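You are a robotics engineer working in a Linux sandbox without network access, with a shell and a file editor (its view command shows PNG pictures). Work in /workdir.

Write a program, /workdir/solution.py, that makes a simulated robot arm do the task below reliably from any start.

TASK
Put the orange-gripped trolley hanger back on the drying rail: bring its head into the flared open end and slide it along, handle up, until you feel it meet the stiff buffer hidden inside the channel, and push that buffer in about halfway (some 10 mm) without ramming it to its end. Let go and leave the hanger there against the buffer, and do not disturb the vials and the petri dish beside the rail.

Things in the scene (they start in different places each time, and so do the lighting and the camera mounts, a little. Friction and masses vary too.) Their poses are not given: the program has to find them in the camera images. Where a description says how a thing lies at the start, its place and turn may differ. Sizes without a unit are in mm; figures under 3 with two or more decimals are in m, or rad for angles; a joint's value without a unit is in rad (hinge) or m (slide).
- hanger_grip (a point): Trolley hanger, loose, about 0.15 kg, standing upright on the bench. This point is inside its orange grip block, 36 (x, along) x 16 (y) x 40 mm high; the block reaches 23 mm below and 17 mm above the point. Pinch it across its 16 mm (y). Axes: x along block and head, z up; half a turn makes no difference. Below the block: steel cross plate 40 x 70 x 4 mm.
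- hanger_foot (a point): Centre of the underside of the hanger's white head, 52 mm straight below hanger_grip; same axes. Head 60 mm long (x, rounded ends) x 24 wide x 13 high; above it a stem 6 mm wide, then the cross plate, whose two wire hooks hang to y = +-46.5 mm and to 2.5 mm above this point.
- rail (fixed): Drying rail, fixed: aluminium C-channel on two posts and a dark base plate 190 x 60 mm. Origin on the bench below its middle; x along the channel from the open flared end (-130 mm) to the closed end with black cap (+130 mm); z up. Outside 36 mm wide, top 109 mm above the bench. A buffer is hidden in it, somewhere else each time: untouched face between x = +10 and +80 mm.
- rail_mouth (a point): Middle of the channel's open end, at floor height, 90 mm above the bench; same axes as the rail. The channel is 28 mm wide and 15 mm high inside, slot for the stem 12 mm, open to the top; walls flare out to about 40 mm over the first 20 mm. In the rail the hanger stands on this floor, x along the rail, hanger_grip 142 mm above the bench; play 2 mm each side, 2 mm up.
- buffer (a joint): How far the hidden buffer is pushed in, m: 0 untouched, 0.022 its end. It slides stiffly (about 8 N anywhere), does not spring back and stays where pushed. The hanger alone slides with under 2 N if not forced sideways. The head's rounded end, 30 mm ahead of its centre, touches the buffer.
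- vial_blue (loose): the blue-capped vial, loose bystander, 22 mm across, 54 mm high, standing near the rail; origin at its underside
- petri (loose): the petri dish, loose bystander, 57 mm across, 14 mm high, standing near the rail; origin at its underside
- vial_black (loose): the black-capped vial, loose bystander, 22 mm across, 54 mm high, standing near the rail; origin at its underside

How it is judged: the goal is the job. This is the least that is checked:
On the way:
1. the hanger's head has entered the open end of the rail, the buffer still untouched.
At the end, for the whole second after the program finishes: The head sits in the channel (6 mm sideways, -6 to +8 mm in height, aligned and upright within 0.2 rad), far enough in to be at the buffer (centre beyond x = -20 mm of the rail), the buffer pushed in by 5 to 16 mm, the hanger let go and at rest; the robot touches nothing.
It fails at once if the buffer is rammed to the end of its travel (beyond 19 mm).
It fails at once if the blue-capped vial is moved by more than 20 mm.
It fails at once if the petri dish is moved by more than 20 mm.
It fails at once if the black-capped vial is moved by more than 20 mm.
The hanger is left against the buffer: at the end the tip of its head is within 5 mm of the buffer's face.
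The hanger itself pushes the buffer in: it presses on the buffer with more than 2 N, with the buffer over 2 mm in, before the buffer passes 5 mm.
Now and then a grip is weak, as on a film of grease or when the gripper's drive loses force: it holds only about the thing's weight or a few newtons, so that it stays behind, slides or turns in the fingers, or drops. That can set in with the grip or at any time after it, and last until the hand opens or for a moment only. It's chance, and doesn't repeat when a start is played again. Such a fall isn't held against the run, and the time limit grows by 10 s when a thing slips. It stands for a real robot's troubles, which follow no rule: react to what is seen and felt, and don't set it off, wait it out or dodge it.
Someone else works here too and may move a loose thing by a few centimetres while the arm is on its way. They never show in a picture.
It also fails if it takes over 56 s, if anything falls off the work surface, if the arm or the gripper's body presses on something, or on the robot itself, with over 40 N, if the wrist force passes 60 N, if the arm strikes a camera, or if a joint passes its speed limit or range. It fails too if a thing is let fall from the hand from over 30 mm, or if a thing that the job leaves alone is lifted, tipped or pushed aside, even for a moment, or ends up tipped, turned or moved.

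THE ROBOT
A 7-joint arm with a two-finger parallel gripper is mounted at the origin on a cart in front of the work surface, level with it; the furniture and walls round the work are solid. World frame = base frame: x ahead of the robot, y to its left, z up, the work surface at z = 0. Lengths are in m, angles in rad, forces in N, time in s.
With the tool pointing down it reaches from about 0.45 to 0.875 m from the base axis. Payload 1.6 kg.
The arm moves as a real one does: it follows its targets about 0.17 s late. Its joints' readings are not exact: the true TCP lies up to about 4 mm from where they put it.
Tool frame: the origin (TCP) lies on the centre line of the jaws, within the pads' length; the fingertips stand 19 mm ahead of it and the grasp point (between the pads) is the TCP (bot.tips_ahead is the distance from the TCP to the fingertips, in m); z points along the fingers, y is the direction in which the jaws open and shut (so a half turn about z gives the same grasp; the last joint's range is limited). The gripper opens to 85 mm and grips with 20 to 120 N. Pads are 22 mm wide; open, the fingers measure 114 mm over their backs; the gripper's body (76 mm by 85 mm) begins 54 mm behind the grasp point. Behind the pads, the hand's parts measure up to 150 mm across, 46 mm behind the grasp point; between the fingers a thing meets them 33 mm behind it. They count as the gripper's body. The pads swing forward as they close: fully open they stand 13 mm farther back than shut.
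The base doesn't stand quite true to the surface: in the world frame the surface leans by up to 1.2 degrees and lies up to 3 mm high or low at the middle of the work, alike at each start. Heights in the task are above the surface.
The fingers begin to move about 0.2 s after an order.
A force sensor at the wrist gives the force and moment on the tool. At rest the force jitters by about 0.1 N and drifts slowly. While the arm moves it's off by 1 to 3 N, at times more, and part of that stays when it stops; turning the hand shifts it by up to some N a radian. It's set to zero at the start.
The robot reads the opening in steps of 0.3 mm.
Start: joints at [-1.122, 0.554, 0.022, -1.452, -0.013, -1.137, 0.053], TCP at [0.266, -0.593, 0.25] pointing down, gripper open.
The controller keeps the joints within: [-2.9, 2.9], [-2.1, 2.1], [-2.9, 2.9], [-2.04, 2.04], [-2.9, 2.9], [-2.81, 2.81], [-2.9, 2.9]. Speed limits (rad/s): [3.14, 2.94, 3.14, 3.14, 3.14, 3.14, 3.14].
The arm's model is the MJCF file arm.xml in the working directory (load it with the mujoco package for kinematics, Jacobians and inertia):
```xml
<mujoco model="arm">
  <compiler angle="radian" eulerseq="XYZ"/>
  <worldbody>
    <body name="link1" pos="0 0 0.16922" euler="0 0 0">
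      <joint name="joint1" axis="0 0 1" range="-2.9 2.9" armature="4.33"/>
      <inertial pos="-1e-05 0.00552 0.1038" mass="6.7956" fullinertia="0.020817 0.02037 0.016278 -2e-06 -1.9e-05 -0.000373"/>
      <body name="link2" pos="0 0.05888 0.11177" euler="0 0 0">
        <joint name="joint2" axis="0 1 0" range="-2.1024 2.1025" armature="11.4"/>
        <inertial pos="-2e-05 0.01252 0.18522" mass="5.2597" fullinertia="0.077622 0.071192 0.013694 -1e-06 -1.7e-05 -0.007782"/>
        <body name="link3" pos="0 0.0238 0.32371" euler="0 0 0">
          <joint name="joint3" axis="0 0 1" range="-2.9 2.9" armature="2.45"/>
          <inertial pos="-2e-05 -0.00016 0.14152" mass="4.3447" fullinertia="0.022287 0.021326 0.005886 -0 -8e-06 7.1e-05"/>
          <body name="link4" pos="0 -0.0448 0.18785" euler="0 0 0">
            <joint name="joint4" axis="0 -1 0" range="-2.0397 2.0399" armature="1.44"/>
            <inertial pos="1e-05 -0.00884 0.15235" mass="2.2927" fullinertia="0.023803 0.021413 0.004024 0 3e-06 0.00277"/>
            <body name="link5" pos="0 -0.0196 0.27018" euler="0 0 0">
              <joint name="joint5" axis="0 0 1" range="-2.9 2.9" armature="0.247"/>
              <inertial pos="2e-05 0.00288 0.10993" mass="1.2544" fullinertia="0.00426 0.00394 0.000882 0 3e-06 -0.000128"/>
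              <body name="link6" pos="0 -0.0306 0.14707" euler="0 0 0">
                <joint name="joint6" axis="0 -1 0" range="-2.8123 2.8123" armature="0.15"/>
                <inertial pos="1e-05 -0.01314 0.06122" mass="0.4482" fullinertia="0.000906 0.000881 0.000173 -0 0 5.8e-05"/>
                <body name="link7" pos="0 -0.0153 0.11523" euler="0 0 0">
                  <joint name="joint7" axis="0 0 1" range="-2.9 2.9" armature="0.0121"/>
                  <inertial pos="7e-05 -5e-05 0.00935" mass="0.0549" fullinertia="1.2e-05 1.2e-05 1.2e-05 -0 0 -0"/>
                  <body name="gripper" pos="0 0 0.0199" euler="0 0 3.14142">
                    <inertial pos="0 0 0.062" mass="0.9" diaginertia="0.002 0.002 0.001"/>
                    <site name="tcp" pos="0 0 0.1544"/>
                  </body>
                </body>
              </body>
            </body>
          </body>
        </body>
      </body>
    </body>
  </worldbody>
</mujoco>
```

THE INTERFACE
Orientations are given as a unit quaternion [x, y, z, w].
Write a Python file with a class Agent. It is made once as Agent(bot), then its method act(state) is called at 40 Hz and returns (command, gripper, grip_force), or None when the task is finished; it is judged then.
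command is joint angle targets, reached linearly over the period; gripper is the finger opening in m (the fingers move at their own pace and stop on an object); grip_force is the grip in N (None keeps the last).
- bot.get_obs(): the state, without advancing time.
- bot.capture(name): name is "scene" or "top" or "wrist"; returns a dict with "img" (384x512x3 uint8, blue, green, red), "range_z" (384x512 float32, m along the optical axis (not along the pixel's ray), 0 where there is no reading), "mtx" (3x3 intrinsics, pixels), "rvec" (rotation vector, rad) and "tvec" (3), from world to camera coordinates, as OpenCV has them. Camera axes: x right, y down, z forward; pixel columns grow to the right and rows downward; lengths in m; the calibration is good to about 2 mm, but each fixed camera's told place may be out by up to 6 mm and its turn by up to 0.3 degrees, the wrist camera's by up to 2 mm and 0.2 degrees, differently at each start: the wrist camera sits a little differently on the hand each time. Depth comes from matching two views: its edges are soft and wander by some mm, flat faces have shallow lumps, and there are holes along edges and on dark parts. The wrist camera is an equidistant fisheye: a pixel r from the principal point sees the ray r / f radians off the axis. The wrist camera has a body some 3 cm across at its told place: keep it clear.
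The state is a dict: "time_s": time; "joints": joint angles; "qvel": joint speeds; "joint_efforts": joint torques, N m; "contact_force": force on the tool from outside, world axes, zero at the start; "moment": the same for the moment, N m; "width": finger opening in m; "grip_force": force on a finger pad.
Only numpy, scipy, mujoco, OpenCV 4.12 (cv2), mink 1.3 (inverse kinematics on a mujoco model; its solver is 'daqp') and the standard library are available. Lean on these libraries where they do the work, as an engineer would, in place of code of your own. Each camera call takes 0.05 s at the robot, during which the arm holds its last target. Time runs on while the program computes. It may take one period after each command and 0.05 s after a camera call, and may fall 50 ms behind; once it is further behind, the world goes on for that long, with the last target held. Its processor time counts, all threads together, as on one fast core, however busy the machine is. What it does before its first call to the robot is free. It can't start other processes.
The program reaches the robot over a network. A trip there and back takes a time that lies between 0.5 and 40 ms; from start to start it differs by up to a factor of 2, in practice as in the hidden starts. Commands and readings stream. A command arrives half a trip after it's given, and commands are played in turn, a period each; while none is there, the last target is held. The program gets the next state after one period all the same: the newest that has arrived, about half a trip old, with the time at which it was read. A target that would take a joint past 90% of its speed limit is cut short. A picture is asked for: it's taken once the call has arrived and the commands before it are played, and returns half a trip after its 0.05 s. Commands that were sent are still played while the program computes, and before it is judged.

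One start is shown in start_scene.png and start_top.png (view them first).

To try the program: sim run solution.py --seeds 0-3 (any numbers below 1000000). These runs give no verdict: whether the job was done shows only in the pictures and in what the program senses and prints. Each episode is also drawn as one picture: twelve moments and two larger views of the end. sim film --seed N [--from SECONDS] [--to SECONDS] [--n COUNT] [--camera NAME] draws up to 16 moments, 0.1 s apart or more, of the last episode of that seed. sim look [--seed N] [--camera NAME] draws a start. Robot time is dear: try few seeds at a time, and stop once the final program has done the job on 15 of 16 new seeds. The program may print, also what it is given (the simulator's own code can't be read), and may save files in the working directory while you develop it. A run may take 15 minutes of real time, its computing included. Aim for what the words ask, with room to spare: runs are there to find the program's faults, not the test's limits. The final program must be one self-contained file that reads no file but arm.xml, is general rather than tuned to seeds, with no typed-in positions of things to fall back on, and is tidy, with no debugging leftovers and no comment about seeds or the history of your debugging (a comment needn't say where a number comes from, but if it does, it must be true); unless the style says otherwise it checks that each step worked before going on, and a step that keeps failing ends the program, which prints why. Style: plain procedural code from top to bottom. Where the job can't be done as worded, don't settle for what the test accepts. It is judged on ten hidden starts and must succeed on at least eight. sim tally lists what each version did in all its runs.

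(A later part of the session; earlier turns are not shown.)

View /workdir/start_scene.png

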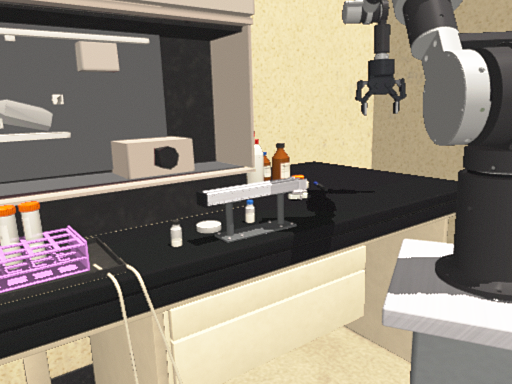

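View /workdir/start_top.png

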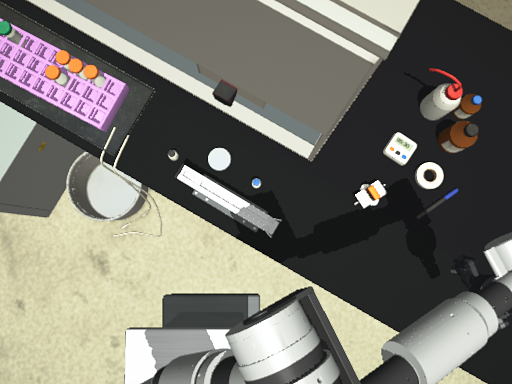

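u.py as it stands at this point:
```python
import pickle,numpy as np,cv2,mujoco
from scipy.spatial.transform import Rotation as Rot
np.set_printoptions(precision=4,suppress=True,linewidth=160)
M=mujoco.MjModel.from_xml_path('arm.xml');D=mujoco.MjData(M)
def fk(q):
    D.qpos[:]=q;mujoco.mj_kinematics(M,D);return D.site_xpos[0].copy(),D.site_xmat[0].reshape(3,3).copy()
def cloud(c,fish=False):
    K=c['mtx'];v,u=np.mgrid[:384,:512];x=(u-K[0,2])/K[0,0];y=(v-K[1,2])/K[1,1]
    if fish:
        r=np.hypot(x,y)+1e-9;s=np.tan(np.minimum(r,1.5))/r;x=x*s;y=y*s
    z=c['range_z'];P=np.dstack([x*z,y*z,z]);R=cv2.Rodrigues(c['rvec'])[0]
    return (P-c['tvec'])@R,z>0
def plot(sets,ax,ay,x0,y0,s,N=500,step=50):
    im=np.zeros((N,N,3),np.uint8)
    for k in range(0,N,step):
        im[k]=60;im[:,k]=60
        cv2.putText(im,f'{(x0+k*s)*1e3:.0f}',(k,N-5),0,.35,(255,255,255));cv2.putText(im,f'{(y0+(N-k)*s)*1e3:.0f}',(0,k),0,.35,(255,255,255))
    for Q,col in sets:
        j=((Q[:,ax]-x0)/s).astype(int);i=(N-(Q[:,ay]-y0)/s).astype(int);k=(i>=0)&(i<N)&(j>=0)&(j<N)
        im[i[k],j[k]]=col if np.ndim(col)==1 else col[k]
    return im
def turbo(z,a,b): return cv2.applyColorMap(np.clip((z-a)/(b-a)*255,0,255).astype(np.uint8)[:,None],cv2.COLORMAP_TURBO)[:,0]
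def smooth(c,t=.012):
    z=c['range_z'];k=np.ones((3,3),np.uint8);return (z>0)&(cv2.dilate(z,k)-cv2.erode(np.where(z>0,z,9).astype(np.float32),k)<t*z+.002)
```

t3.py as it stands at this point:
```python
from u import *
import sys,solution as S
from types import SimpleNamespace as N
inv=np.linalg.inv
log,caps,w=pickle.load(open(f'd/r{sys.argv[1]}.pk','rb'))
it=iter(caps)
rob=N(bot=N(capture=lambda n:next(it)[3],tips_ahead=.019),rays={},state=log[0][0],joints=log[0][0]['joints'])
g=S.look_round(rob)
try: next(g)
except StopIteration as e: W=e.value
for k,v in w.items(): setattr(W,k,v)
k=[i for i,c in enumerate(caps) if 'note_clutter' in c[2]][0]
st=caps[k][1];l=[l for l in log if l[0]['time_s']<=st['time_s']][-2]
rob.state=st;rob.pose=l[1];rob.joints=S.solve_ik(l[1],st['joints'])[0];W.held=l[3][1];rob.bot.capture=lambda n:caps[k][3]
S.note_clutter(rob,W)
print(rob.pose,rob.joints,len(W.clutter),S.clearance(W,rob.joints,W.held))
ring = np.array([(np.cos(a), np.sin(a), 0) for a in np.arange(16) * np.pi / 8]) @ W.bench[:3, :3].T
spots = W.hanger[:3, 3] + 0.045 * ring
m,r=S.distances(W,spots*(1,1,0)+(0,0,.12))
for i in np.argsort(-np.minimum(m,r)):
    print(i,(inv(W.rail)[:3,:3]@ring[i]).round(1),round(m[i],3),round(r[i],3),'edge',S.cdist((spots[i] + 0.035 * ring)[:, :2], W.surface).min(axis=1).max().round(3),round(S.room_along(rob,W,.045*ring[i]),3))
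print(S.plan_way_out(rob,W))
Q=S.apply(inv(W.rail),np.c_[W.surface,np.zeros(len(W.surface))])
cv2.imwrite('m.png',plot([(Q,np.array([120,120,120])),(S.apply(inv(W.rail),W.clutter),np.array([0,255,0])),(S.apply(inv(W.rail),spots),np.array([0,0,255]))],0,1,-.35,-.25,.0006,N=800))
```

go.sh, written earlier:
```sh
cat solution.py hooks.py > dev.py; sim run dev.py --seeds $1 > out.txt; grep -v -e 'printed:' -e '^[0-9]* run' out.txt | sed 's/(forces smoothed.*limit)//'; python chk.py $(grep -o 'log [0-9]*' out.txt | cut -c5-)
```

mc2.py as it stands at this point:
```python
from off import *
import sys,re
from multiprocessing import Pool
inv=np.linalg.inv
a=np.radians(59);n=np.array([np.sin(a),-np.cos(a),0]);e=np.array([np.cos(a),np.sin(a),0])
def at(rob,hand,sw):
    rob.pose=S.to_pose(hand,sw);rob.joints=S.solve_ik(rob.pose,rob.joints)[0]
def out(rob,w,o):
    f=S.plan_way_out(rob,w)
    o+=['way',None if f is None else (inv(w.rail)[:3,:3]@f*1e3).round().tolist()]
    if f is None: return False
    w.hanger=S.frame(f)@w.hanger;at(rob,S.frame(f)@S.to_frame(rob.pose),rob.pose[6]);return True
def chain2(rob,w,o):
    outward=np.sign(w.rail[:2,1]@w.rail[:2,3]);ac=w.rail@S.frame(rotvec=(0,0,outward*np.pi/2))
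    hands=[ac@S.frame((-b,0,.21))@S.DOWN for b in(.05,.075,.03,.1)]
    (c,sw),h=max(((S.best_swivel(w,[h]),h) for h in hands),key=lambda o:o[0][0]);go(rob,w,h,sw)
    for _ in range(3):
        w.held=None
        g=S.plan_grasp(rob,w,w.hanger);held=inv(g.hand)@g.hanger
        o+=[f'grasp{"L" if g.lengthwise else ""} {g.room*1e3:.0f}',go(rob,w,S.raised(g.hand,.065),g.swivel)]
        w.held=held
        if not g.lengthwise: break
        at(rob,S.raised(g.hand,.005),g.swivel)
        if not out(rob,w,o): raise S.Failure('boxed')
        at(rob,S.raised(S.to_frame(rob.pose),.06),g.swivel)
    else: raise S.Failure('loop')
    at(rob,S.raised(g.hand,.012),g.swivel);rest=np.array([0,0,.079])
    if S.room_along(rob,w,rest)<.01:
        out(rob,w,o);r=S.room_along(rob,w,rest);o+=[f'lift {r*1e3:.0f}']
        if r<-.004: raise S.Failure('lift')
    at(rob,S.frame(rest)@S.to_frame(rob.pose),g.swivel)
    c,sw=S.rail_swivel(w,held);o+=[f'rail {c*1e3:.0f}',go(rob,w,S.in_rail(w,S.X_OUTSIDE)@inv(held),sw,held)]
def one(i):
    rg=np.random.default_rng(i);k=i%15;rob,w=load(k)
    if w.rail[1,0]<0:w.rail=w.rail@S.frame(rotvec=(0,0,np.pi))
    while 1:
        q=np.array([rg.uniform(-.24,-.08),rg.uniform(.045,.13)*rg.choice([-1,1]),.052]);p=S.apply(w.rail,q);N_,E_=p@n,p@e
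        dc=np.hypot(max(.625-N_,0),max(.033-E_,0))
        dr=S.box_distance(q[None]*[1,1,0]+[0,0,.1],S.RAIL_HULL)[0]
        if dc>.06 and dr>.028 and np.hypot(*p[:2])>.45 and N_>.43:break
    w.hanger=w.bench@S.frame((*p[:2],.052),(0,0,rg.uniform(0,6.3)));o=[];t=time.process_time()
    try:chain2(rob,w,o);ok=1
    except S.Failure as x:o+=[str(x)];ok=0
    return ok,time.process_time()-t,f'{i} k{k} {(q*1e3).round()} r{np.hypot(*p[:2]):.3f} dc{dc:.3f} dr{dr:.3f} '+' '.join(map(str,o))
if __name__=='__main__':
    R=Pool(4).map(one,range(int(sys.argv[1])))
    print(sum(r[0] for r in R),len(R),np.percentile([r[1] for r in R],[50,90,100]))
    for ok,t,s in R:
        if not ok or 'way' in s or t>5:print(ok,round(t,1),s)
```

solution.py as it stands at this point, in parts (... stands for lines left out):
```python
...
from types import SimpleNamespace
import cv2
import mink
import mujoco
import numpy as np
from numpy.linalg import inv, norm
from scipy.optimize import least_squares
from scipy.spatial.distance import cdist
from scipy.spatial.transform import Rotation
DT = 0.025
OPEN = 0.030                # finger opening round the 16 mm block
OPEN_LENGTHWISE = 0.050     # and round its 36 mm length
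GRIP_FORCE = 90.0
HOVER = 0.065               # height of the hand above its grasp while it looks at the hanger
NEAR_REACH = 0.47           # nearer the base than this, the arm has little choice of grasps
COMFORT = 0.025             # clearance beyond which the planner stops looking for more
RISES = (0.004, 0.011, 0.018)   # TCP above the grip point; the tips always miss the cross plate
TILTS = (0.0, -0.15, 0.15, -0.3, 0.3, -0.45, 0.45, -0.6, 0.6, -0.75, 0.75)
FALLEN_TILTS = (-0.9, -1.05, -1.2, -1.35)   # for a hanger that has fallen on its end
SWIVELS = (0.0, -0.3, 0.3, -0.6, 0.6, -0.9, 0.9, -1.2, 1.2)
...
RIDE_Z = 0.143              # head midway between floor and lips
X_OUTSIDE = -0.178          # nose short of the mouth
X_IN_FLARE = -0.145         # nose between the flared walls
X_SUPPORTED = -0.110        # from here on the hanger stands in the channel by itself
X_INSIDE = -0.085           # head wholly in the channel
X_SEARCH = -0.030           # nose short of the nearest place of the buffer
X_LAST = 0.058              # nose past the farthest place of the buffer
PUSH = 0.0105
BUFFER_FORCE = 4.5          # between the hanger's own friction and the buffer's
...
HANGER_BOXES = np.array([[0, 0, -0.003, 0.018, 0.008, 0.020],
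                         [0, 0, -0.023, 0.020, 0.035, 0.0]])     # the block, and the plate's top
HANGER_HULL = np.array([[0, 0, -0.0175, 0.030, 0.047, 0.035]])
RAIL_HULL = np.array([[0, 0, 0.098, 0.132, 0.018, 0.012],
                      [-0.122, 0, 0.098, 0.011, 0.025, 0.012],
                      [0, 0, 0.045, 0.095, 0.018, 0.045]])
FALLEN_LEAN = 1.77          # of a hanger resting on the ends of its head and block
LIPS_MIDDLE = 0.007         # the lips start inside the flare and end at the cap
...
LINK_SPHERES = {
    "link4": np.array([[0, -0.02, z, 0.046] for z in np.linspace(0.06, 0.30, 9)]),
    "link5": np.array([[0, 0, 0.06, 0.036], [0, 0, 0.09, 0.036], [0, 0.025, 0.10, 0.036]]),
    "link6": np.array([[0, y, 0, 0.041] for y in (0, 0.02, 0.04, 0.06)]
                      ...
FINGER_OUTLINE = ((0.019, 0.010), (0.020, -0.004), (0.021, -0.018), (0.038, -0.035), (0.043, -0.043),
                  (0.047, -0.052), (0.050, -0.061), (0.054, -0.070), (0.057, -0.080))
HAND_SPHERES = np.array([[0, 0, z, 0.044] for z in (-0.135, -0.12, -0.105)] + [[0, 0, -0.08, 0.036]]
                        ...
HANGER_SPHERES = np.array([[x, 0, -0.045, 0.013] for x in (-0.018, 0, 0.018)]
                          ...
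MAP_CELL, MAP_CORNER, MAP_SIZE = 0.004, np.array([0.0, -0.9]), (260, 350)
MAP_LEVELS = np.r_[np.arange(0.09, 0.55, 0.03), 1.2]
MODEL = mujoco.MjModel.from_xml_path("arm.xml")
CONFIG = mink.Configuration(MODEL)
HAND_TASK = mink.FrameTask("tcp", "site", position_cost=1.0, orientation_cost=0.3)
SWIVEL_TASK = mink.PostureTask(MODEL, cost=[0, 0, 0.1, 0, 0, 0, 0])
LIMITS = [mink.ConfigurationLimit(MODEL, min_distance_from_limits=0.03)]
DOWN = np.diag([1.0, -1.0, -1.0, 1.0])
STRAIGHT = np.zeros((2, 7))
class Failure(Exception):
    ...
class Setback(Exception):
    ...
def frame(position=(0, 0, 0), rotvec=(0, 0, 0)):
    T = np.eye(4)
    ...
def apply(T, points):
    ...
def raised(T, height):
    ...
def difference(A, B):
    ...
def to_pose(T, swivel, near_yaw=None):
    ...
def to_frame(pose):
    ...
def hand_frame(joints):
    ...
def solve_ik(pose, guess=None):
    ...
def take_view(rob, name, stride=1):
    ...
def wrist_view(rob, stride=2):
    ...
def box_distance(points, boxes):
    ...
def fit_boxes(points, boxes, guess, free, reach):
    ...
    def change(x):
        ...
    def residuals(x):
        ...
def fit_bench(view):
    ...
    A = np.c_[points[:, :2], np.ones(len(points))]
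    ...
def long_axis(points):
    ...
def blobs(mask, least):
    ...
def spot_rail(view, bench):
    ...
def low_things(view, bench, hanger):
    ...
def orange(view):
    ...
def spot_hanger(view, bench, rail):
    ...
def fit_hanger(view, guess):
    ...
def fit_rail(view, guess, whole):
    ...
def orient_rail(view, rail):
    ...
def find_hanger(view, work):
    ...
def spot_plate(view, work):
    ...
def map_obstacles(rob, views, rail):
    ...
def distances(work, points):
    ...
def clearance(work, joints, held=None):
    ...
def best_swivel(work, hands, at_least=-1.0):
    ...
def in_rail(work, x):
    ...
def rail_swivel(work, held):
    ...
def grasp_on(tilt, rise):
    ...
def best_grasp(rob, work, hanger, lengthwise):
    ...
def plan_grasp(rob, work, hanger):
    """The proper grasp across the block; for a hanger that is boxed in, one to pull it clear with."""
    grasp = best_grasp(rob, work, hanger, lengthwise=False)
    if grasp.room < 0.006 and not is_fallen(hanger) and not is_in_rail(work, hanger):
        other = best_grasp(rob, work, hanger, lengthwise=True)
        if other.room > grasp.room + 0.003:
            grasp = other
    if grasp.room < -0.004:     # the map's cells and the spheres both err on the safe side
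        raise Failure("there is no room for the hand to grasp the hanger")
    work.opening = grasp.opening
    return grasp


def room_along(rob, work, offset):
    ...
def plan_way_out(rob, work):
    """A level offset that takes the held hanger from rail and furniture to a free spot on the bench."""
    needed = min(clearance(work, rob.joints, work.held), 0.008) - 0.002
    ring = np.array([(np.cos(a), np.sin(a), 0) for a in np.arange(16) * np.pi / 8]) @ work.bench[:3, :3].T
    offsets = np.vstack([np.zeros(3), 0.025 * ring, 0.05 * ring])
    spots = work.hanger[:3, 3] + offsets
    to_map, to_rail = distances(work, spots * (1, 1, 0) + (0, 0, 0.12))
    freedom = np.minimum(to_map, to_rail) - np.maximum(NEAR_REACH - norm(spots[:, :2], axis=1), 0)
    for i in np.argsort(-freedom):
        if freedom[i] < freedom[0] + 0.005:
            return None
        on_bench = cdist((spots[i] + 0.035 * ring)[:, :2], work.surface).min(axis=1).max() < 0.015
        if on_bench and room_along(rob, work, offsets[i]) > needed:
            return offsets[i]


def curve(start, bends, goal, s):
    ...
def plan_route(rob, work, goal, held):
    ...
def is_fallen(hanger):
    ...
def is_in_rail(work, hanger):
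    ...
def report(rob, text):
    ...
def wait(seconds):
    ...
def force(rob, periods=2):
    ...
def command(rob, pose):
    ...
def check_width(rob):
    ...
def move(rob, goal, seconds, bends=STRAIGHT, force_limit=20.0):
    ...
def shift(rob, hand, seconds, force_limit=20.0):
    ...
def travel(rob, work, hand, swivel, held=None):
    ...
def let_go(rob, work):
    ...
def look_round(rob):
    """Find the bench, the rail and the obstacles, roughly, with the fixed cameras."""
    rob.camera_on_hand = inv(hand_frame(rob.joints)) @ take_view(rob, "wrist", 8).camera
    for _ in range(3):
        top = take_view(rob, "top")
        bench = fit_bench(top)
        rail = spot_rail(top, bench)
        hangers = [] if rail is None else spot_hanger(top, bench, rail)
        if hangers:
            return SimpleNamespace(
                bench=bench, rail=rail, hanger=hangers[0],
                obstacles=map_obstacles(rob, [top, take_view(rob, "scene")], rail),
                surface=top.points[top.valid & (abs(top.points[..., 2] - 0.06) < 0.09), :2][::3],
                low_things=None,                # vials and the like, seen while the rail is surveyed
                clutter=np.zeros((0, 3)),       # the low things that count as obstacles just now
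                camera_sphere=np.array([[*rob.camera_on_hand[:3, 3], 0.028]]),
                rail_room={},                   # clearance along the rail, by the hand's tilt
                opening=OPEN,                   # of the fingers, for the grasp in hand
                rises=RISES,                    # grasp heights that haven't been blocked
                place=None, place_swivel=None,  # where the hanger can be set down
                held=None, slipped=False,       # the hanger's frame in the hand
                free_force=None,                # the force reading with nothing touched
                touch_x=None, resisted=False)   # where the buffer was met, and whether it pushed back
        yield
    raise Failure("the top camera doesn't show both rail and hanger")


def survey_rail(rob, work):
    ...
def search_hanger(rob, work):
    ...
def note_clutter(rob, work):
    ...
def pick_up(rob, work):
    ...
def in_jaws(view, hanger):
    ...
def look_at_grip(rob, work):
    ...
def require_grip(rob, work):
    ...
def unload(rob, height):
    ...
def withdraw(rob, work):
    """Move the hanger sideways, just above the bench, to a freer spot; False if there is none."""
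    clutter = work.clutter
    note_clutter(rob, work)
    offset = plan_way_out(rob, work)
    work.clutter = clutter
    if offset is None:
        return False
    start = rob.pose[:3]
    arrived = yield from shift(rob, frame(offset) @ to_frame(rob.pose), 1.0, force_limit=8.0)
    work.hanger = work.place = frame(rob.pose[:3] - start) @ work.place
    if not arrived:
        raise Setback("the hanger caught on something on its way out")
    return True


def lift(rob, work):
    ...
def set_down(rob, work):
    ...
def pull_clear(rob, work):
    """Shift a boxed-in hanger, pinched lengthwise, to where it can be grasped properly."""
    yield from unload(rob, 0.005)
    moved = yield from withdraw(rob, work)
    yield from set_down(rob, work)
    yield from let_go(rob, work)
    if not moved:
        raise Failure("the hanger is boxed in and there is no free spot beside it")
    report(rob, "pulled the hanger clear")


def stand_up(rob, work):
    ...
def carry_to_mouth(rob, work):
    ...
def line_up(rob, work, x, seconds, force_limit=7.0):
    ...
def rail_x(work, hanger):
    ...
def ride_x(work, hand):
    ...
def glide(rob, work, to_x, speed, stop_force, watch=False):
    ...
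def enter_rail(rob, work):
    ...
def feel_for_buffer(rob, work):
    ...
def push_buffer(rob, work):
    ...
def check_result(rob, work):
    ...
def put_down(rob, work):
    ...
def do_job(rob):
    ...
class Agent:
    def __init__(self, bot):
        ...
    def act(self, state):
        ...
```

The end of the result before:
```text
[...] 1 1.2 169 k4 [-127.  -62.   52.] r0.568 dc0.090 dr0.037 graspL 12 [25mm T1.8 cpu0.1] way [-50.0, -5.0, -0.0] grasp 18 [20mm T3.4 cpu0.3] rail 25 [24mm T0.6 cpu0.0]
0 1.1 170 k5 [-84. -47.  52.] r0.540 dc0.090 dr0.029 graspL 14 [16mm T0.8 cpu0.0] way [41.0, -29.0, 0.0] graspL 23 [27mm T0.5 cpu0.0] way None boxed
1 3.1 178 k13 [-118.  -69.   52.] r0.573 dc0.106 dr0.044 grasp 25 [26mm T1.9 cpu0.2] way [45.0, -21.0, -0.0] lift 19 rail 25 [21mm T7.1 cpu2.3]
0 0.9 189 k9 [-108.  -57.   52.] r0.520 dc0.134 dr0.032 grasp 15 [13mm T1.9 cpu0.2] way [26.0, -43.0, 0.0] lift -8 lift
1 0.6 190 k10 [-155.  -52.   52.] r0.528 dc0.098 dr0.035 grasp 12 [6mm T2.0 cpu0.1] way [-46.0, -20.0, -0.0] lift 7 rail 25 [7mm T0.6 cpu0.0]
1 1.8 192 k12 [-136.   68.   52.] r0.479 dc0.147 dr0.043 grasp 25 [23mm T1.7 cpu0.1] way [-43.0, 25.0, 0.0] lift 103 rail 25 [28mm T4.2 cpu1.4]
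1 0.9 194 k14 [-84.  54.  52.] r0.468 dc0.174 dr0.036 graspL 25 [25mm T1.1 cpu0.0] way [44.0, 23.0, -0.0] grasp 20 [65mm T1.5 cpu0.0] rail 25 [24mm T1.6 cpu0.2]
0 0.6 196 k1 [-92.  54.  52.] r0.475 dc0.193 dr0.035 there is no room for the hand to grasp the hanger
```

```bash
cd /workdir && cat > t4.py <<'E'
from u import *
import glob,os,solution as S
from types import SimpleNamespace as N
inv=np.linalg.inv
a=np.radians(59);n=np.array([np.sin(a),-np.cos(a),0]);e=np.array([np.cos(a),np.sin(a),0])
rows=[]
for f in glob.glob('d/r*.pk'):
    log,caps,w=pickle.load(open(f,'rb'))
    if w is None: continue
    try:
        v=S.take_view(N(bot=N(capture=lambda n:[c[3] for c in caps if c[0]=='top'][0]),rays={}),'top')
        h=S.spot_hanger(v,w['bench'],w['rail'])[0]
    except Exception as x: continue
    hs=[S.hand_frame(l[0]['joints']) for l in log if l[0]['grip_force']>50]
    p=h[:3,3];q=S.apply(inv(w['rail']),p)
    g=S.apply(inv(w['rail']),hs[0][:3,3]) if hs else q*0
    rows.append((*(q[:2]*1e3).round(),*(g[:2]*1e3).round(),round(np.hypot(max(.625-p@n,0),max(.033-p@e,0))*1e3),round(np.hypot(*p[:2])*1e3)))
for r in sorted(rows,key=lambda r:r[1]):print(*r)
E
python t4.py
```

```text
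-381.0 -233.0 -351.0 -242.0 129 668
-231.0 -147.0 -221.0 -148.0 63 563
-168.0 -142.0 -176.0 -114.0 60 580
-300.0 -111.0 -282.0 -88.0 54 603
-377.0 -91.0 -379.0 -108.0 142 579
-122.0 -85.0 -153.0 -70.0 66 563
-118.0 -81.0 -117.0 -84.0 88 541
-215.0 -74.0 -215.0 -73.0 125 502
-330.0 -61.0 -328.0 -67.0 157 528
-448.0 -56.0 -439.0 -54.0 186 539
-162.0 -45.0 -162.0 -48.0 111 523
-209.0 -39.0 -225.0 -52.0 56 595
-253.0 -28.0 -251.0 -28.0 132 495
-180.0 -17.0 -165.0 -34.0 142 490
-167.0 -11.0 -201.0 -8.0 141 503
-400.0 5.0 -384.0 -10.0 197 533
-180.0 7.0 -180.0 6.0 170 466
-195.0 25.0 -189.0 19.0 172 466
-198.0 55.0 -225.0 43.0 212 467
-157.0 73.0 -130.0 57.0 169 460
-480.0 85.0 -487.0 79.0 243 544
```

```bash
cd /workdir && python - <<'E'
s=open('solution.py').read()
def r(a,b):
    global s
    assert s.count(a)==1,a
    s=s.replace(a,b)
r("0.025 * ring, 0.05 * ring])","0.03 * ring, 0.055 * ring, 0.08 * ring])")
r("""    freedom = np.minimum(to_map, to_rail) - np.maximum(NEAR_REACH - norm(spots[:, :2], axis=1), 0)
""","""    too_near = np.maximum(NEAR_REACH - norm(spots[:, :2], axis=1), 0)
    freedom = np.minimum(0.6 * to_map, to_rail).clip(max=0.07) - too_near - 0.1 * norm(offsets, axis=1)
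""")
r("freedom[0] + 0.005:","freedom[0] + 0.002:")
r("frame(offset) @ to_frame(rob.pose), 1.0, force_limit=8.0)","frame(offset) @ to_frame(rob.pose), 0.4 + norm(offset) / 0.07, 8.0)")
open('solution.py','w').write(s)
E
sed -i 's/rg.uniform(-.24,-.08),rg.uniform(.045,.13)/rg.uniform(-.19,-.105),rg.uniform(.04,.1)/; s/if not ok or .way. in s or t>5/if not ok or t>5 or s.count("way")>1 or "[-" in s.split("dr")[1].replace("way [-","")/' mc2.py; OMP_NUM_THREADS=1 python mc2.py 300; python t3.py 13254 | tail -1
```

```text
296 300 [0.5208 1.2893 2.7539]
0 1.0 9 k9 [-116.  -57.   52.] r0.518 dc0.134 dr0.032 grasp 8 [7mm T2.7 cpu0.2] way [-79.0, -12.0, -0.0] lift -5 lift
1 1.4 55 k10 [-119.  -92.   52.] r0.566 dc0.063 dr0.067 graspL 25 [30mm T1.0 cpu0.0] way [51.0, 22.0, 0.0] grasp 7 [13mm T1.4 cpu0.0] way None lift 7 rail 25 [4mm T4.1 cpu0.5]
0 1.3 155 k5 [-135.  -55.   52.] r0.542 dc0.084 dr0.030 graspL 5 [5mm T2.0 cpu0.1] way [54.0, -12.0, 0.0] graspL 19 [21mm T0.5 cpu0.0] way None boxed
0 0.7 199 k4 [-133.  -76.   52.] r0.581 dc0.075 dr0.051 graspL 19 [23mm T2.4 cpu0.2] way None boxed
0 0.7 270 k0 [-167.  -48.   52.] r0.581 dc0.067 dr0.041 graspL 19 [23mm T1.0 cpu0.0] way None boxed
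1 1.1 274 k4 [-107.  -54.   52.] r0.567 dc0.099 dr0.029 grasp 10 [13mm T2.4 cpu0.3] way [23.0, -19.0, -0.0] lift -0 rail 25 [-2mm T3.7 cpu0.3]
1 1.3 284 k14 [-111.   61.   52.] r0.456 dc0.179 dr0.036 graspL 19 [28mm T1.3 cpu0.0] way [80.0, 7.0, -0.0] graspL 25 [42mm T0.5 cpu0.0] way [27.0, 14.0, -0.0] grasp 25 [70mm T1.6 cpu0.0] rail 25 [25mm T1.6 cpu0.3]
[-0.0306 -0.0739 -0.0008]
```

```bash
cd /workdir && python - <<'E'
s=open('solution.py').read()
def r(a,b):
    global s
    assert s.count(a)==1,a
    s=s.replace(a,b)
r("(spots[i] + 0.035 * ring)","(spots[i] + 0.045 * ring)")
r("if grasp.room < 0.006 and not is_fallen","if grasp.room < 0.006 and work.can_pull and not is_fallen")
r("""    moved = yield from withdraw(rob, work)
""","""    work.can_pull = yield from withdraw(rob, work)
""")
r("""    if not moved:
        raise Failure("the hanger is boxed in and there is no free spot beside it")
    report(rob, "pulled the hanger clear")
""","""    report(rob, "pulled the hanger clear" if work.can_pull else "there is no freer spot beside the hanger")
""")
r("""                rises=RISES,                    # grasp heights that haven't been blocked
""","""                rises=RISES,                    # grasp heights that haven't been blocked
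                can_pull=True,                  # until a boxed-in hanger is found to have no way out
""")
open('solution.py','w').write(s)
E
awk 'length>112' solution.py; OMP_NUM_THREADS=1 python mc2.py 300 | cut -c1-200; sh go.sh 301; sh go.sh 201; sh go.sh 207
```

```text
296 300 [0.5281 1.2954 2.8257]
0 1.0 9 k9 [-116.  -57.   52.] r0.518 dc0.134 dr0.032 grasp 8 [7mm T2.7 cpu0.2] way [-79.0, -12.0, -0.0] lift -5 lift
1 1.5 55 k10 [-119.  -92.   52.] r0.566 dc0.063 dr0.067 graspL 25 [30mm T1.0 cpu0.0] way [51.0, 22.0, 0.0] grasp 7 [13mm T1.4 cpu0.0] way None lift 7 rail 25 [4mm T4.1 cpu0.5]
0 1.3 155 k5 [-135.  -55.   52.] r0.542 dc0.084 dr0.030 graspL 5 [5mm T2.0 cpu0.1] way [54.0, -12.0, 0.0] graspL 19 [21mm T0.5 cpu0.0] way None boxed
0 0.7 199 k4 [-133.  -76.   52.] r0.581 dc0.075 dr0.051 graspL 19 [23mm T2.4 cpu0.2] way None boxed
0 0.7 270 k0 [-167.  -48.   52.] r0.581 dc0.067 dr0.041 graspL 19 [23mm T1.0 cpu0.0] way None boxed
1 1.0 274 k4 [-107.  -54.   52.] r0.567 dc0.099 dr0.029 grasp 10 [13mm T2.4 cpu0.2] way [23.0, -19.0, -0.0] lift -0 rail 25 [-2mm T3.7 cpu0.3]
1 1.3 284 k14 [-111.   61.   52.] r0.456 dc0.179 dr0.036 graspL 19 [28mm T1.3 cpu0.0] way [80.0, 7.0, -0.0] graspL 25 [42mm T0.5 cpu0.0] way [27.0, 14.0, -0.0] grasp 25 [70mm T1.6 cpu0.0] rail 25 [25m
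seed 301: ran (35.73 s, 1.78 s of it while the program computed)
  peaks : {'wrist_N': 25.21, 'joint_speed': 0.59}; upsets: ['hanger was moved 23 mm at 1.6 s']
       tight False 9 0.004 0.0 0.62 [-130.   59.   52.]
       tight True 23 0.004 -0.9 -0.16 [-131.   55.   52.]
       tight True 23 0.004 -0.9 -0.16 [-131.   55.   52.]
       tight True 25 0.004 -0.9 -0.16 [-130.   57.   52.]
     10.5 s: grasped the hanger
     14.7 s: pulled the hanger clear
     18.6 s: grasped the hanger
     24.6 s: the head is in the channel
     30.7 s: met the buffer with the hanger at x = 36.0 mm
     34.3 s: done: the hanger stands 9.8 mm past its first touch of the buffer
    log 13254
seed 301 drawn, picture: /workdir/pics/film_82_301.png
13254 before [(66, 91), (114, 126), (134, 138)] after [(64, 100), (112, 126), (131, 132)] hanger [ 45.9  -0.3 142.4] tilt -0.01
     {'ente': ([-0.7, -0.9, -1.7], [1.4, 0.6, 0.5]), 'feel': ([-7.7, -1.2, -0.7], [1.2, 0.8, 1.4]), 'push': ([-8.3, -1.8, -1.1], [-1.8, 0.2, 2.3])}
seed 201: ran (34.43 s, 1.38 s of it while the program computed)
  peaks : {'wrist_N': 22.16, 'joint_speed': 0.7}
       tight True 25 0.004 -0.6 -0.03 [-177.    8.   52.]
       tight True 25 0.004 -0.6 -0.0 [-179.    7.   51.]
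      9.8 s: grasped the hanger
     13.3 s: pulled the hanger clear
     17.6 s: grasped the hanger
     23.9 s: the head is in the channel
     29.4 s: met the buffer with the hanger at x = 24.3 mm
     33.0 s: done: the hanger stands 8.9 mm past its first touch of the buffer
    log 17561
seed 201 drawn, picture: /workdir/pics/film_83_201.png
17561 before [(53, 76), (99, 113), (124, 127), (138, 138)] after [(50, 86), (100, 110), (126, 128), (133, 134)] hanger [ 33.2   0.6 142.6] tilt 0.0
     {'ente': ([-0.3, -0.8, -0.4], [1.4, 0.9, 1.2]), 'feel': ([-7.9, -1.3, -0.2], [1.1, 0.8, 1.9]), 'push': ([-8.4, -0.7, -1.7], [-1.6, 0.8, 2.6])}
seed 207: ran (28.04 s, 0.82 s of it while the program computed)
  peaks : {'wrist_N': 8.3, 'joint_speed': 0.57}; upsets: ['hanger was moved 16 mm at 1.5 s']
       tight False 17 0.004 -0.3 -0.32 [-167.  -31.   52.]
       tight False 15 0.004 -0.3 -0.32 [-165.  -31.   52.]
      9.8 s: grasped the hanger
     17.0 s: the head is in the channel
     23.0 s: met the buffer with the hanger at x = 33.2 mm
     26.6 s: done: the hanger stands 10.6 mm past its first touch of the buffer
    log 14014
seed 207 drawn, picture: /workdir/pics/film_84_207.png
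14014 before [(62, 85), (109, 121), (125, 127), (135, 137)] after [(8, 9), (62, 95), (109, 118), (124, 126), (131, 132)] hanger [ 43.8   0.  142.6] tilt -0.31
     {'ente': ([-0.8, -0.7, -0.6], [0.4, 0.8, 0.9]), 'feel': ([-8.4, -0.8, -0.8], [0.7, 0.9, 1.8]), 'push': ([-8.7, -0.6, -0.4], [-2.1, 0.8, 1.8])}
```

```bash
cd /workdir && md5sum solution.py && sim run solution.py --seeds 400-407 | tee f2.txt | grep -v -e printed: -e drawn | sed 's/(forces smoothed.*limit)//'
```

```text
a6e6b04c8596682a29e5cde31a6b590e  solution.py
seed 400: ran (23.48 s, 0.44 s of it while the program computed)
  peaks : {'wrist_N': 14.21, 'joint_speed': 0.67}
      8.8 s: grasped the hanger
     14.7 s: the head is in the channel
     18.6 s: met the buffer with the hanger at x = -0.2 mm
     22.1 s: done: the hanger stands 9.7 mm past its first touch of the buffer
seed 401: ran (44.2 s, 1.13 s of it while the program computed)
  peaks : {'wrist_N': 12.24, 'joint_speed': 0.62}; upsets: ['hanger was moved 19 mm at 4.6 s']
      9.2 s: grasped the hanger
     19.1 s: the head is in the channel
     25.9 s: the hanger slipped by 3.6 mm and 0.04 rad
     25.9 s: met the buffer with the hanger at x = 42.9 mm
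     25.9 s: the grip doesn't hold
     30.9 s: grasped the hanger
     33.1 s: the hanger slipped by 9.8 mm and 0.03 rad
     33.1 s: the grip doesn't hold
     38.1 s: grasped the hanger
     42.8 s: done: the hanger stands 9.7 mm past its first touch of the buffer
seed 402: ran (30.73 s, 0.14 s of it while the program computed)
  peaks : {'wrist_N': 15.59, 'joint_speed': 0.62}; upsets: ['hanger was moved 20 mm at 1.3 s']
      7.0 s: grasped the hanger
     13.2 s: the head is in the channel
     19.8 s: the hanger slipped by 5.4 mm and 0.04 rad
     19.8 s: met the buffer with the hanger at x = 38.1 mm
     19.8 s: the grip doesn't hold
     24.8 s: grasped the hanger
     29.3 s: done: the hanger stands 10.0 mm past its first touch of the buffer
seed 403: ran (25.2 s, 0.19 s of it while the program computed)
  peaks : {'wrist_N': 8.88, 'joint_speed': 0.62}; upsets: ['hanger was moved 28 mm at 1.7 s']
      8.6 s: grasped the hanger
     15.1 s: the head is in the channel
     20.3 s: met the buffer with the hanger at x = 21.1 mm
     23.8 s: done: the hanger stands 10.5 mm past its first touch of the buffer
seed 404: ran (27.53 s, 1.52 s of it while the program computed)
  peaks : {'wrist_N': 9.41, 'joint_speed': 0.68}; upsets: ['hanger was moved 27 mm at 6.0 s']
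     10.5 s: grasped the hanger
     18.1 s: the head is in the channel
     22.5 s: met the buffer with the hanger at x = 7.8 mm
     26.1 s: done: the hanger stands 9.6 mm past its first touch of the buffer
seed 405: ran (26.78 s, 0.79 s of it while the program computed)
  peaks : {'wrist_N': 12.92, 'joint_speed': 0.54}
      9.2 s: grasped the hanger
     16.7 s: the head is in the channel
     21.8 s: met the buffer with the hanger at x = 18.9 mm
     25.4 s: done: the hanger stands 9.7 mm past its first touch of the buffer
seed 406: ran (26.31 s, 0.18 s of it while the program computed)
  peaks : {'wrist_N': 12.64, 'joint_speed': 0.43}
      7.9 s: grasped the hanger
     14.5 s: the head is in the channel
     21.4 s: met the buffer with the hanger at x = 47.2 mm
     24.9 s: done: the hanger stands 9.4 mm past its first touch of the buffer
seed 407: ran (21.32 s, 0.12 s of it while the program computed)
  peaks : {'wrist_N': 18.33, 'joint_speed': 0.64}
      7.4 s: grasped the hanger
     13.5 s: the head is in the channel
     16.4 s: met the buffer with the hanger at x = -17.9 mm
     19.9 s: done: the hanger stands 9.6 mm past its first touch of the buffer
8 run
```

```bash
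cd /workdir && sim film --seed 401 --from 24.6 --to 33.6 --n 16 --camera wrist; sim run solution.py --seeds 408-415 | tee f3.txt | grep -v -e printed: | sed 's/(forces smoothed.*limit)//'; grep drawn f2.txt
```

```text
picture: /workdir/pics/part_4_401.png
seed 408: ran (25.93 s, 0.42 s of it while the program computed)
  peaks : {'wrist_N': 8.26, 'joint_speed': 0.72}; upsets: ['hanger was moved 26 mm at 1.2 s']
      9.7 s: grasped the hanger
     16.8 s: the head is in the channel
     21.1 s: met the buffer with the hanger at x = 6.1 mm
     24.6 s: done: the hanger stands 9.5 mm past its first touch of the buffer
seed 409: ran (21.43 s, 0.13 s of it while the program computed)
  peaks : {'wrist_N': 15.69, 'joint_speed': 0.68}
      7.2 s: grasped the hanger
     13.2 s: the head is in the channel
     16.5 s: met the buffer with the hanger at x = -11.8 mm
     20.0 s: done: the hanger stands 9.7 mm past its first touch of the buffer
seed 410: ran (29.62 s, 0.45 s of it while the program computed)
  peaks : {'wrist_N': 13.46, 'joint_speed': 0.65}
     12.8 s: grasped the hanger
     20.3 s: the head is in the channel
     24.6 s: met the buffer with the hanger at x = 4.5 mm
     28.2 s: done: the hanger stands 10.1 mm past its first touch of the buffer
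seed 411: ran (26.71 s, 0.22 s of it while the program computed)
  peaks : {'wrist_N': 17.71, 'joint_speed': 0.42}; upsets: ['hanger was moved 29 mm at 4.4 s']
      8.8 s: grasped the hanger
     15.6 s: the head is in the channel
     21.8 s: met the buffer with the hanger at x = 37.3 mm
     25.3 s: done: the hanger stands 10.0 mm past its first touch of the buffer
seed 412: ran (33.33 s, 0.52 s of it while the program computed)
  peaks : {'wrist_N': 10.28, 'joint_speed': 0.68}
      9.2 s: grasped the hanger
     10.4 s: the hanger is not between the fingers
     16.2 s: grasped the hanger
     23.2 s: the head is in the channel
     28.4 s: met the buffer with the hanger at x = 21.1 mm
     31.9 s: done: the hanger stands 10.1 mm past its first touch of the buffer
seed 413: ran (31.25 s, 1.16 s of it while the program computed)
  peaks : {'wrist_N': 12.83, 'joint_speed': 0.7}; upsets: ['hanger was moved 29 mm at 5.4 s']
     10.2 s: grasped the hanger
     19.3 s: the head is in the channel
     26.1 s: met the buffer with the hanger at x = 45.7 mm
     29.8 s: done: the hanger stands 10.1 mm past its first touch of the buffer
seed 414: ran (25.59 s, 0.69 s of it while the program computed)
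  peaks : {'wrist_N': 9.21, 'joint_speed': 0.65}
      9.4 s: grasped the hanger
     16.2 s: the head is in the channel
     20.6 s: met the buffer with the hanger at x = 6.1 mm
     24.2 s: done: the hanger stands 9.5 mm past its first touch of the buffer
seed 415: ran (24.85 s, 0.69 s of it while the program computed)
  peaks : {'wrist_N': 12.02, 'joint_speed': 0.61}
      7.4 s: grasped the hanger
     13.8 s: the head is in the channel
     19.9 s: met the buffer with the hanger at x = 36.2 mm
     23.4 s: done: the hanger stands 8.8 mm past its first touch of the buffer
seed 408 drawn, picture: /workdir/pics/film_100_408.png
seed 409 drawn, picture: /workdir/pics/film_100_409.png
seed 410 drawn, picture: /workdir/pics/film_100_410.png
seed 411 drawn, picture: /workdir/pics/film_100_411.png
seed 412 drawn, picture: /workdir/pics/film_100_412.png
seed 413 drawn, picture: /workdir/pics/film_100_413.png
seed 414 drawn, picture: /workdir/pics/film_100_414.png
seed 415 drawn, picture: /workdir/pics/film_100_415.png
8 run
seed 400 drawn, picture: /workdir/pics/film_92_400.png
seed 401 drawn, picture: /workdir/pics/film_92_401.png
seed 402 drawn, picture: /workdir/pics/film_92_402.png
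seed 403 drawn, picture: /workdir/pics/film_92_403.png
seed 404 drawn, picture: /workdir/pics/film_92_404.png
seed 405 drawn, picture: /workdir/pics/film_92_405.png
seed 406 drawn, picture: /workdir/pics/film_92_406.png
seed 407 drawn, picture: /workdir/pics/film_92_407.png
```

View /workdir/pics/part_4_401.png

View /workdir/pics/film_100_412.png

View /workdir/pics/film_92_401.png

```bash
cd /workdir && md5sum solution.py; sim tally | tail -25; grep -n -i -e seed -e debug -e 'open(' -e pickle solution.py; sim film --seed 412 --from 8.8 --to 12 --n 12 --camera wrist
```

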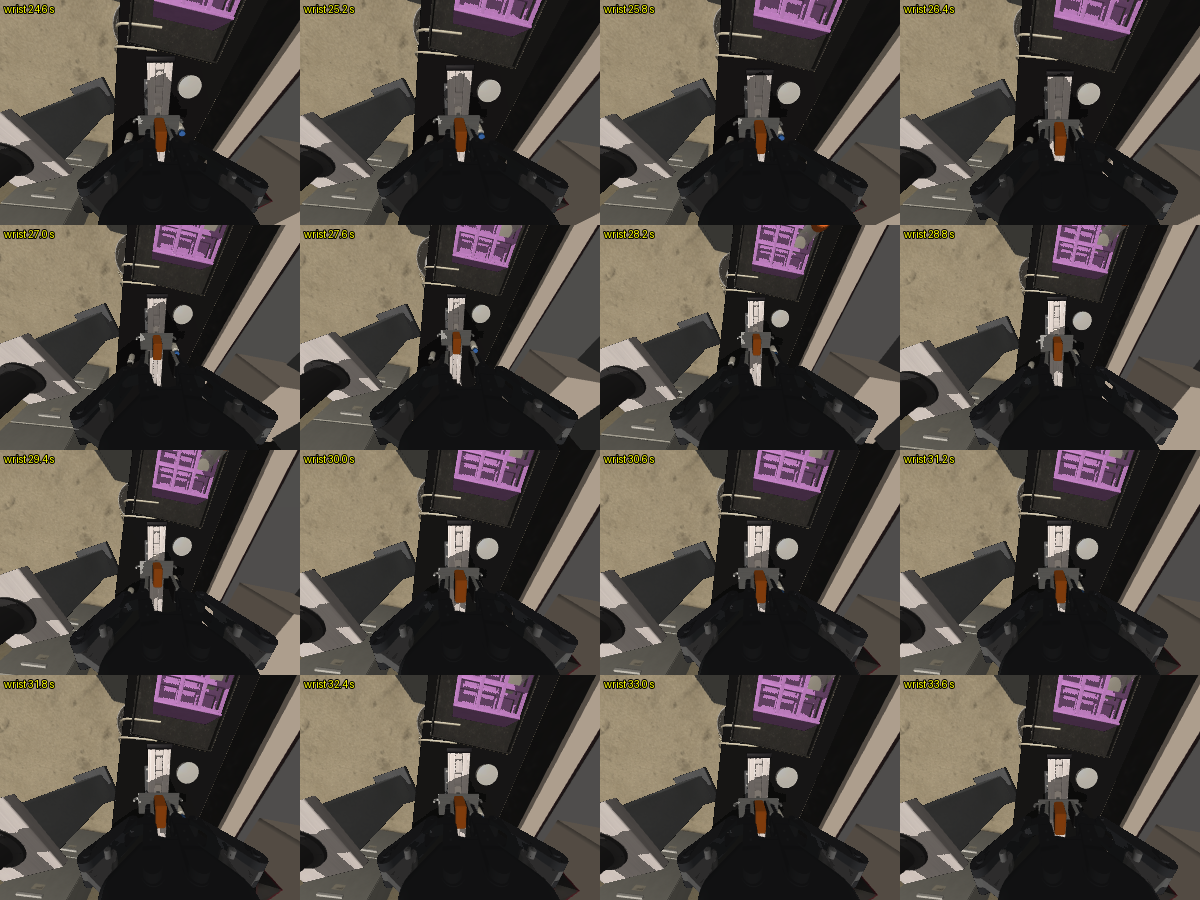

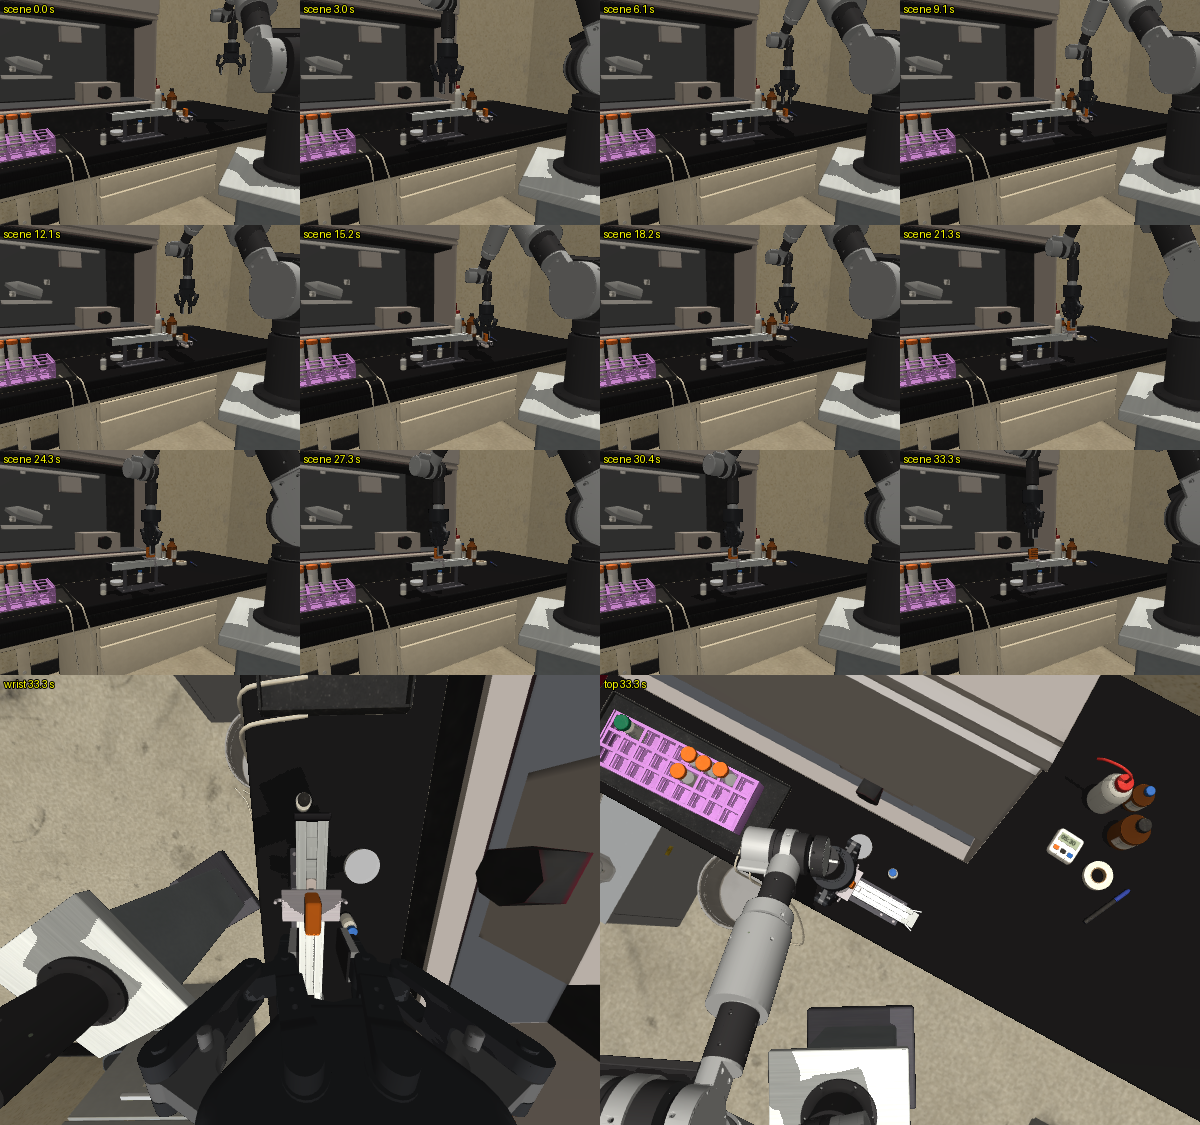

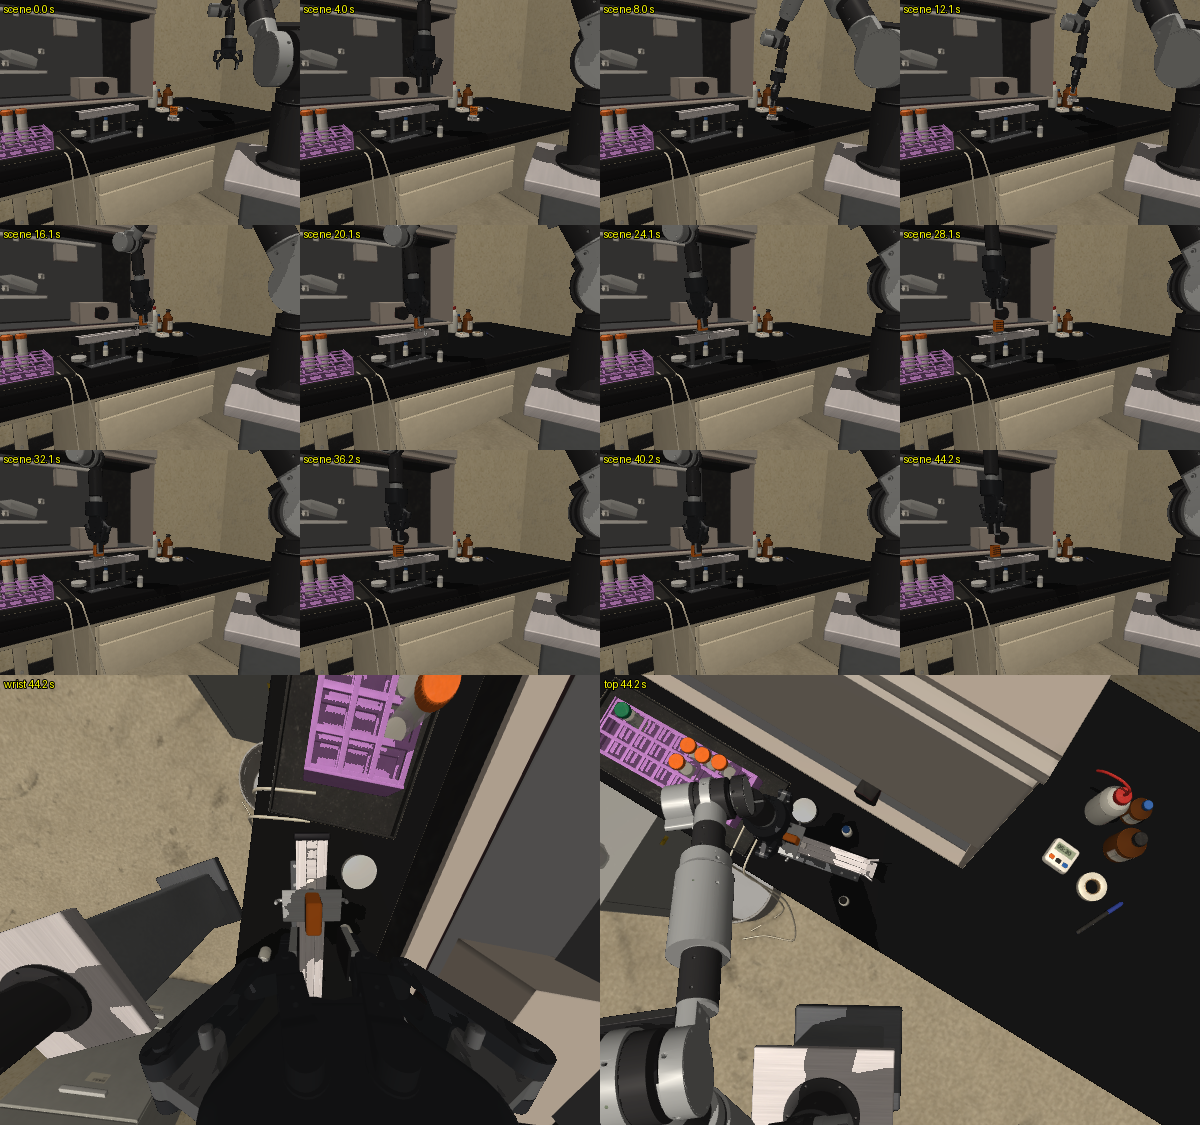

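```text
a6e6b04c8596682a29e5cde31a6b590e  solution.py
versions 1-25: 55 runs
version 26, dev.py: 1 runs, on seeds 104; peak wrist force 8 N, highest fall 0 mm, largest shift of a thing to be left alone 0 mm
version 27, dev.py: 1 runs, on seeds 104; peak wrist force 8 N, highest fall 0 mm, largest shift of a thing to be left alone 0 mm
version 28, dev.py: 1 runs, on seeds 104; peak wrist force 10 N, highest fall 0 mm, largest shift of a thing to be left alone 0 mm
version 29, solution.py: 8 runs, on seeds 200-207; peak wrist force 52 N, highest fall 16 mm, largest shift of a thing to be left alone 0 mm
version 30, dev.py: 1 runs, on seeds 201; peak wrist force 1 N, highest fall 0 mm, largest shift of a thing to be left alone 0 mm
version 31, dev.py: 3 runs, on seeds 200-201,207; peak wrist force 28 N, highest fall 0 mm, largest shift of a thing to be left alone 0 mm
version 32, dev.py: 1 runs, on seeds 102; peak wrist force 13 N, highest fall 34 mm, largest shift of a thing to be left alone 0 mm
version 33, dev.py: 1 runs, on seeds 102; peak wrist force 17 N, highest fall 35 mm, largest shift of a thing to be left alone 0 mm
version 34, solution.py: 8 runs, on seeds 300-307; peak wrist force 20 N, highest fall 0 mm, largest shift of a thing to be left alone 0 mm
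version 35, dev.py: 1 runs, on seeds 301; peak wrist force 19 N, highest fall 0 mm, largest shift of a thing to be left alone 0 mm
version 36, dev.py: 3 runs, on seeds 201,207,301; peak wrist force 25 N, highest fall 0 mm, largest shift of a thing to be left alone 0 mm
version 37, solution.py as it stands: 16 runs, on seeds 400-415; peak wrist force 18 N, highest fall 0 mm, largest shift of a thing to be left alone 0 mm
picture: /workdir/pics/part_5_412.png
```

View /workdir/pics/part_5_412.png

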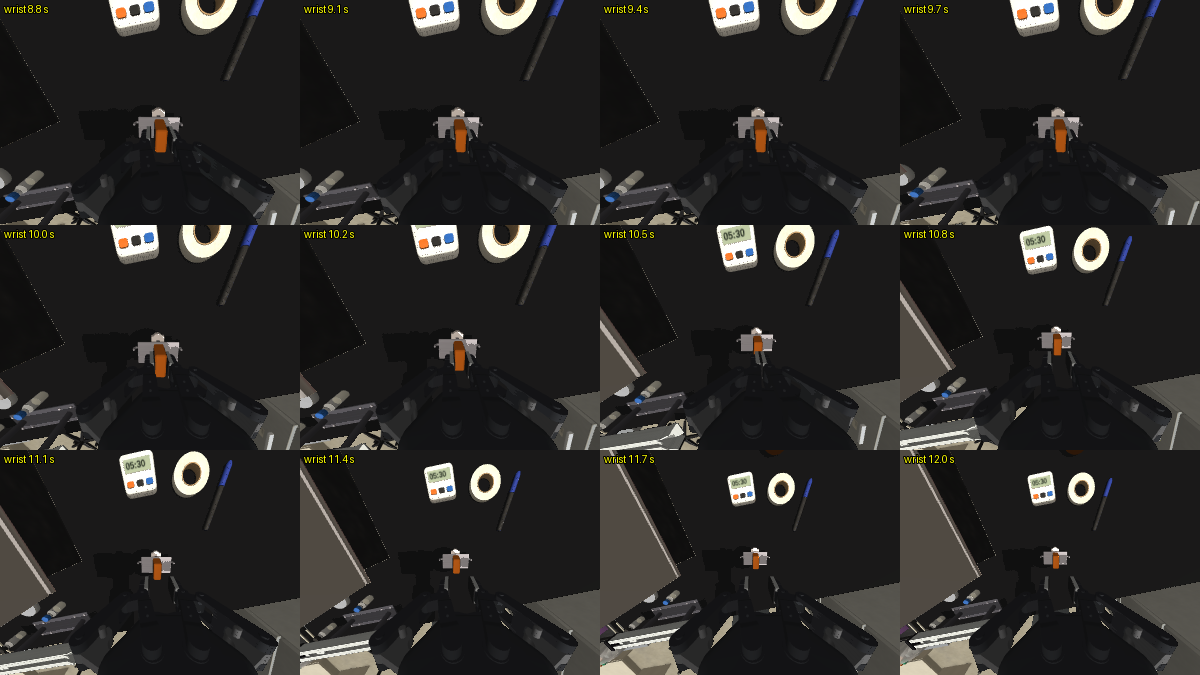

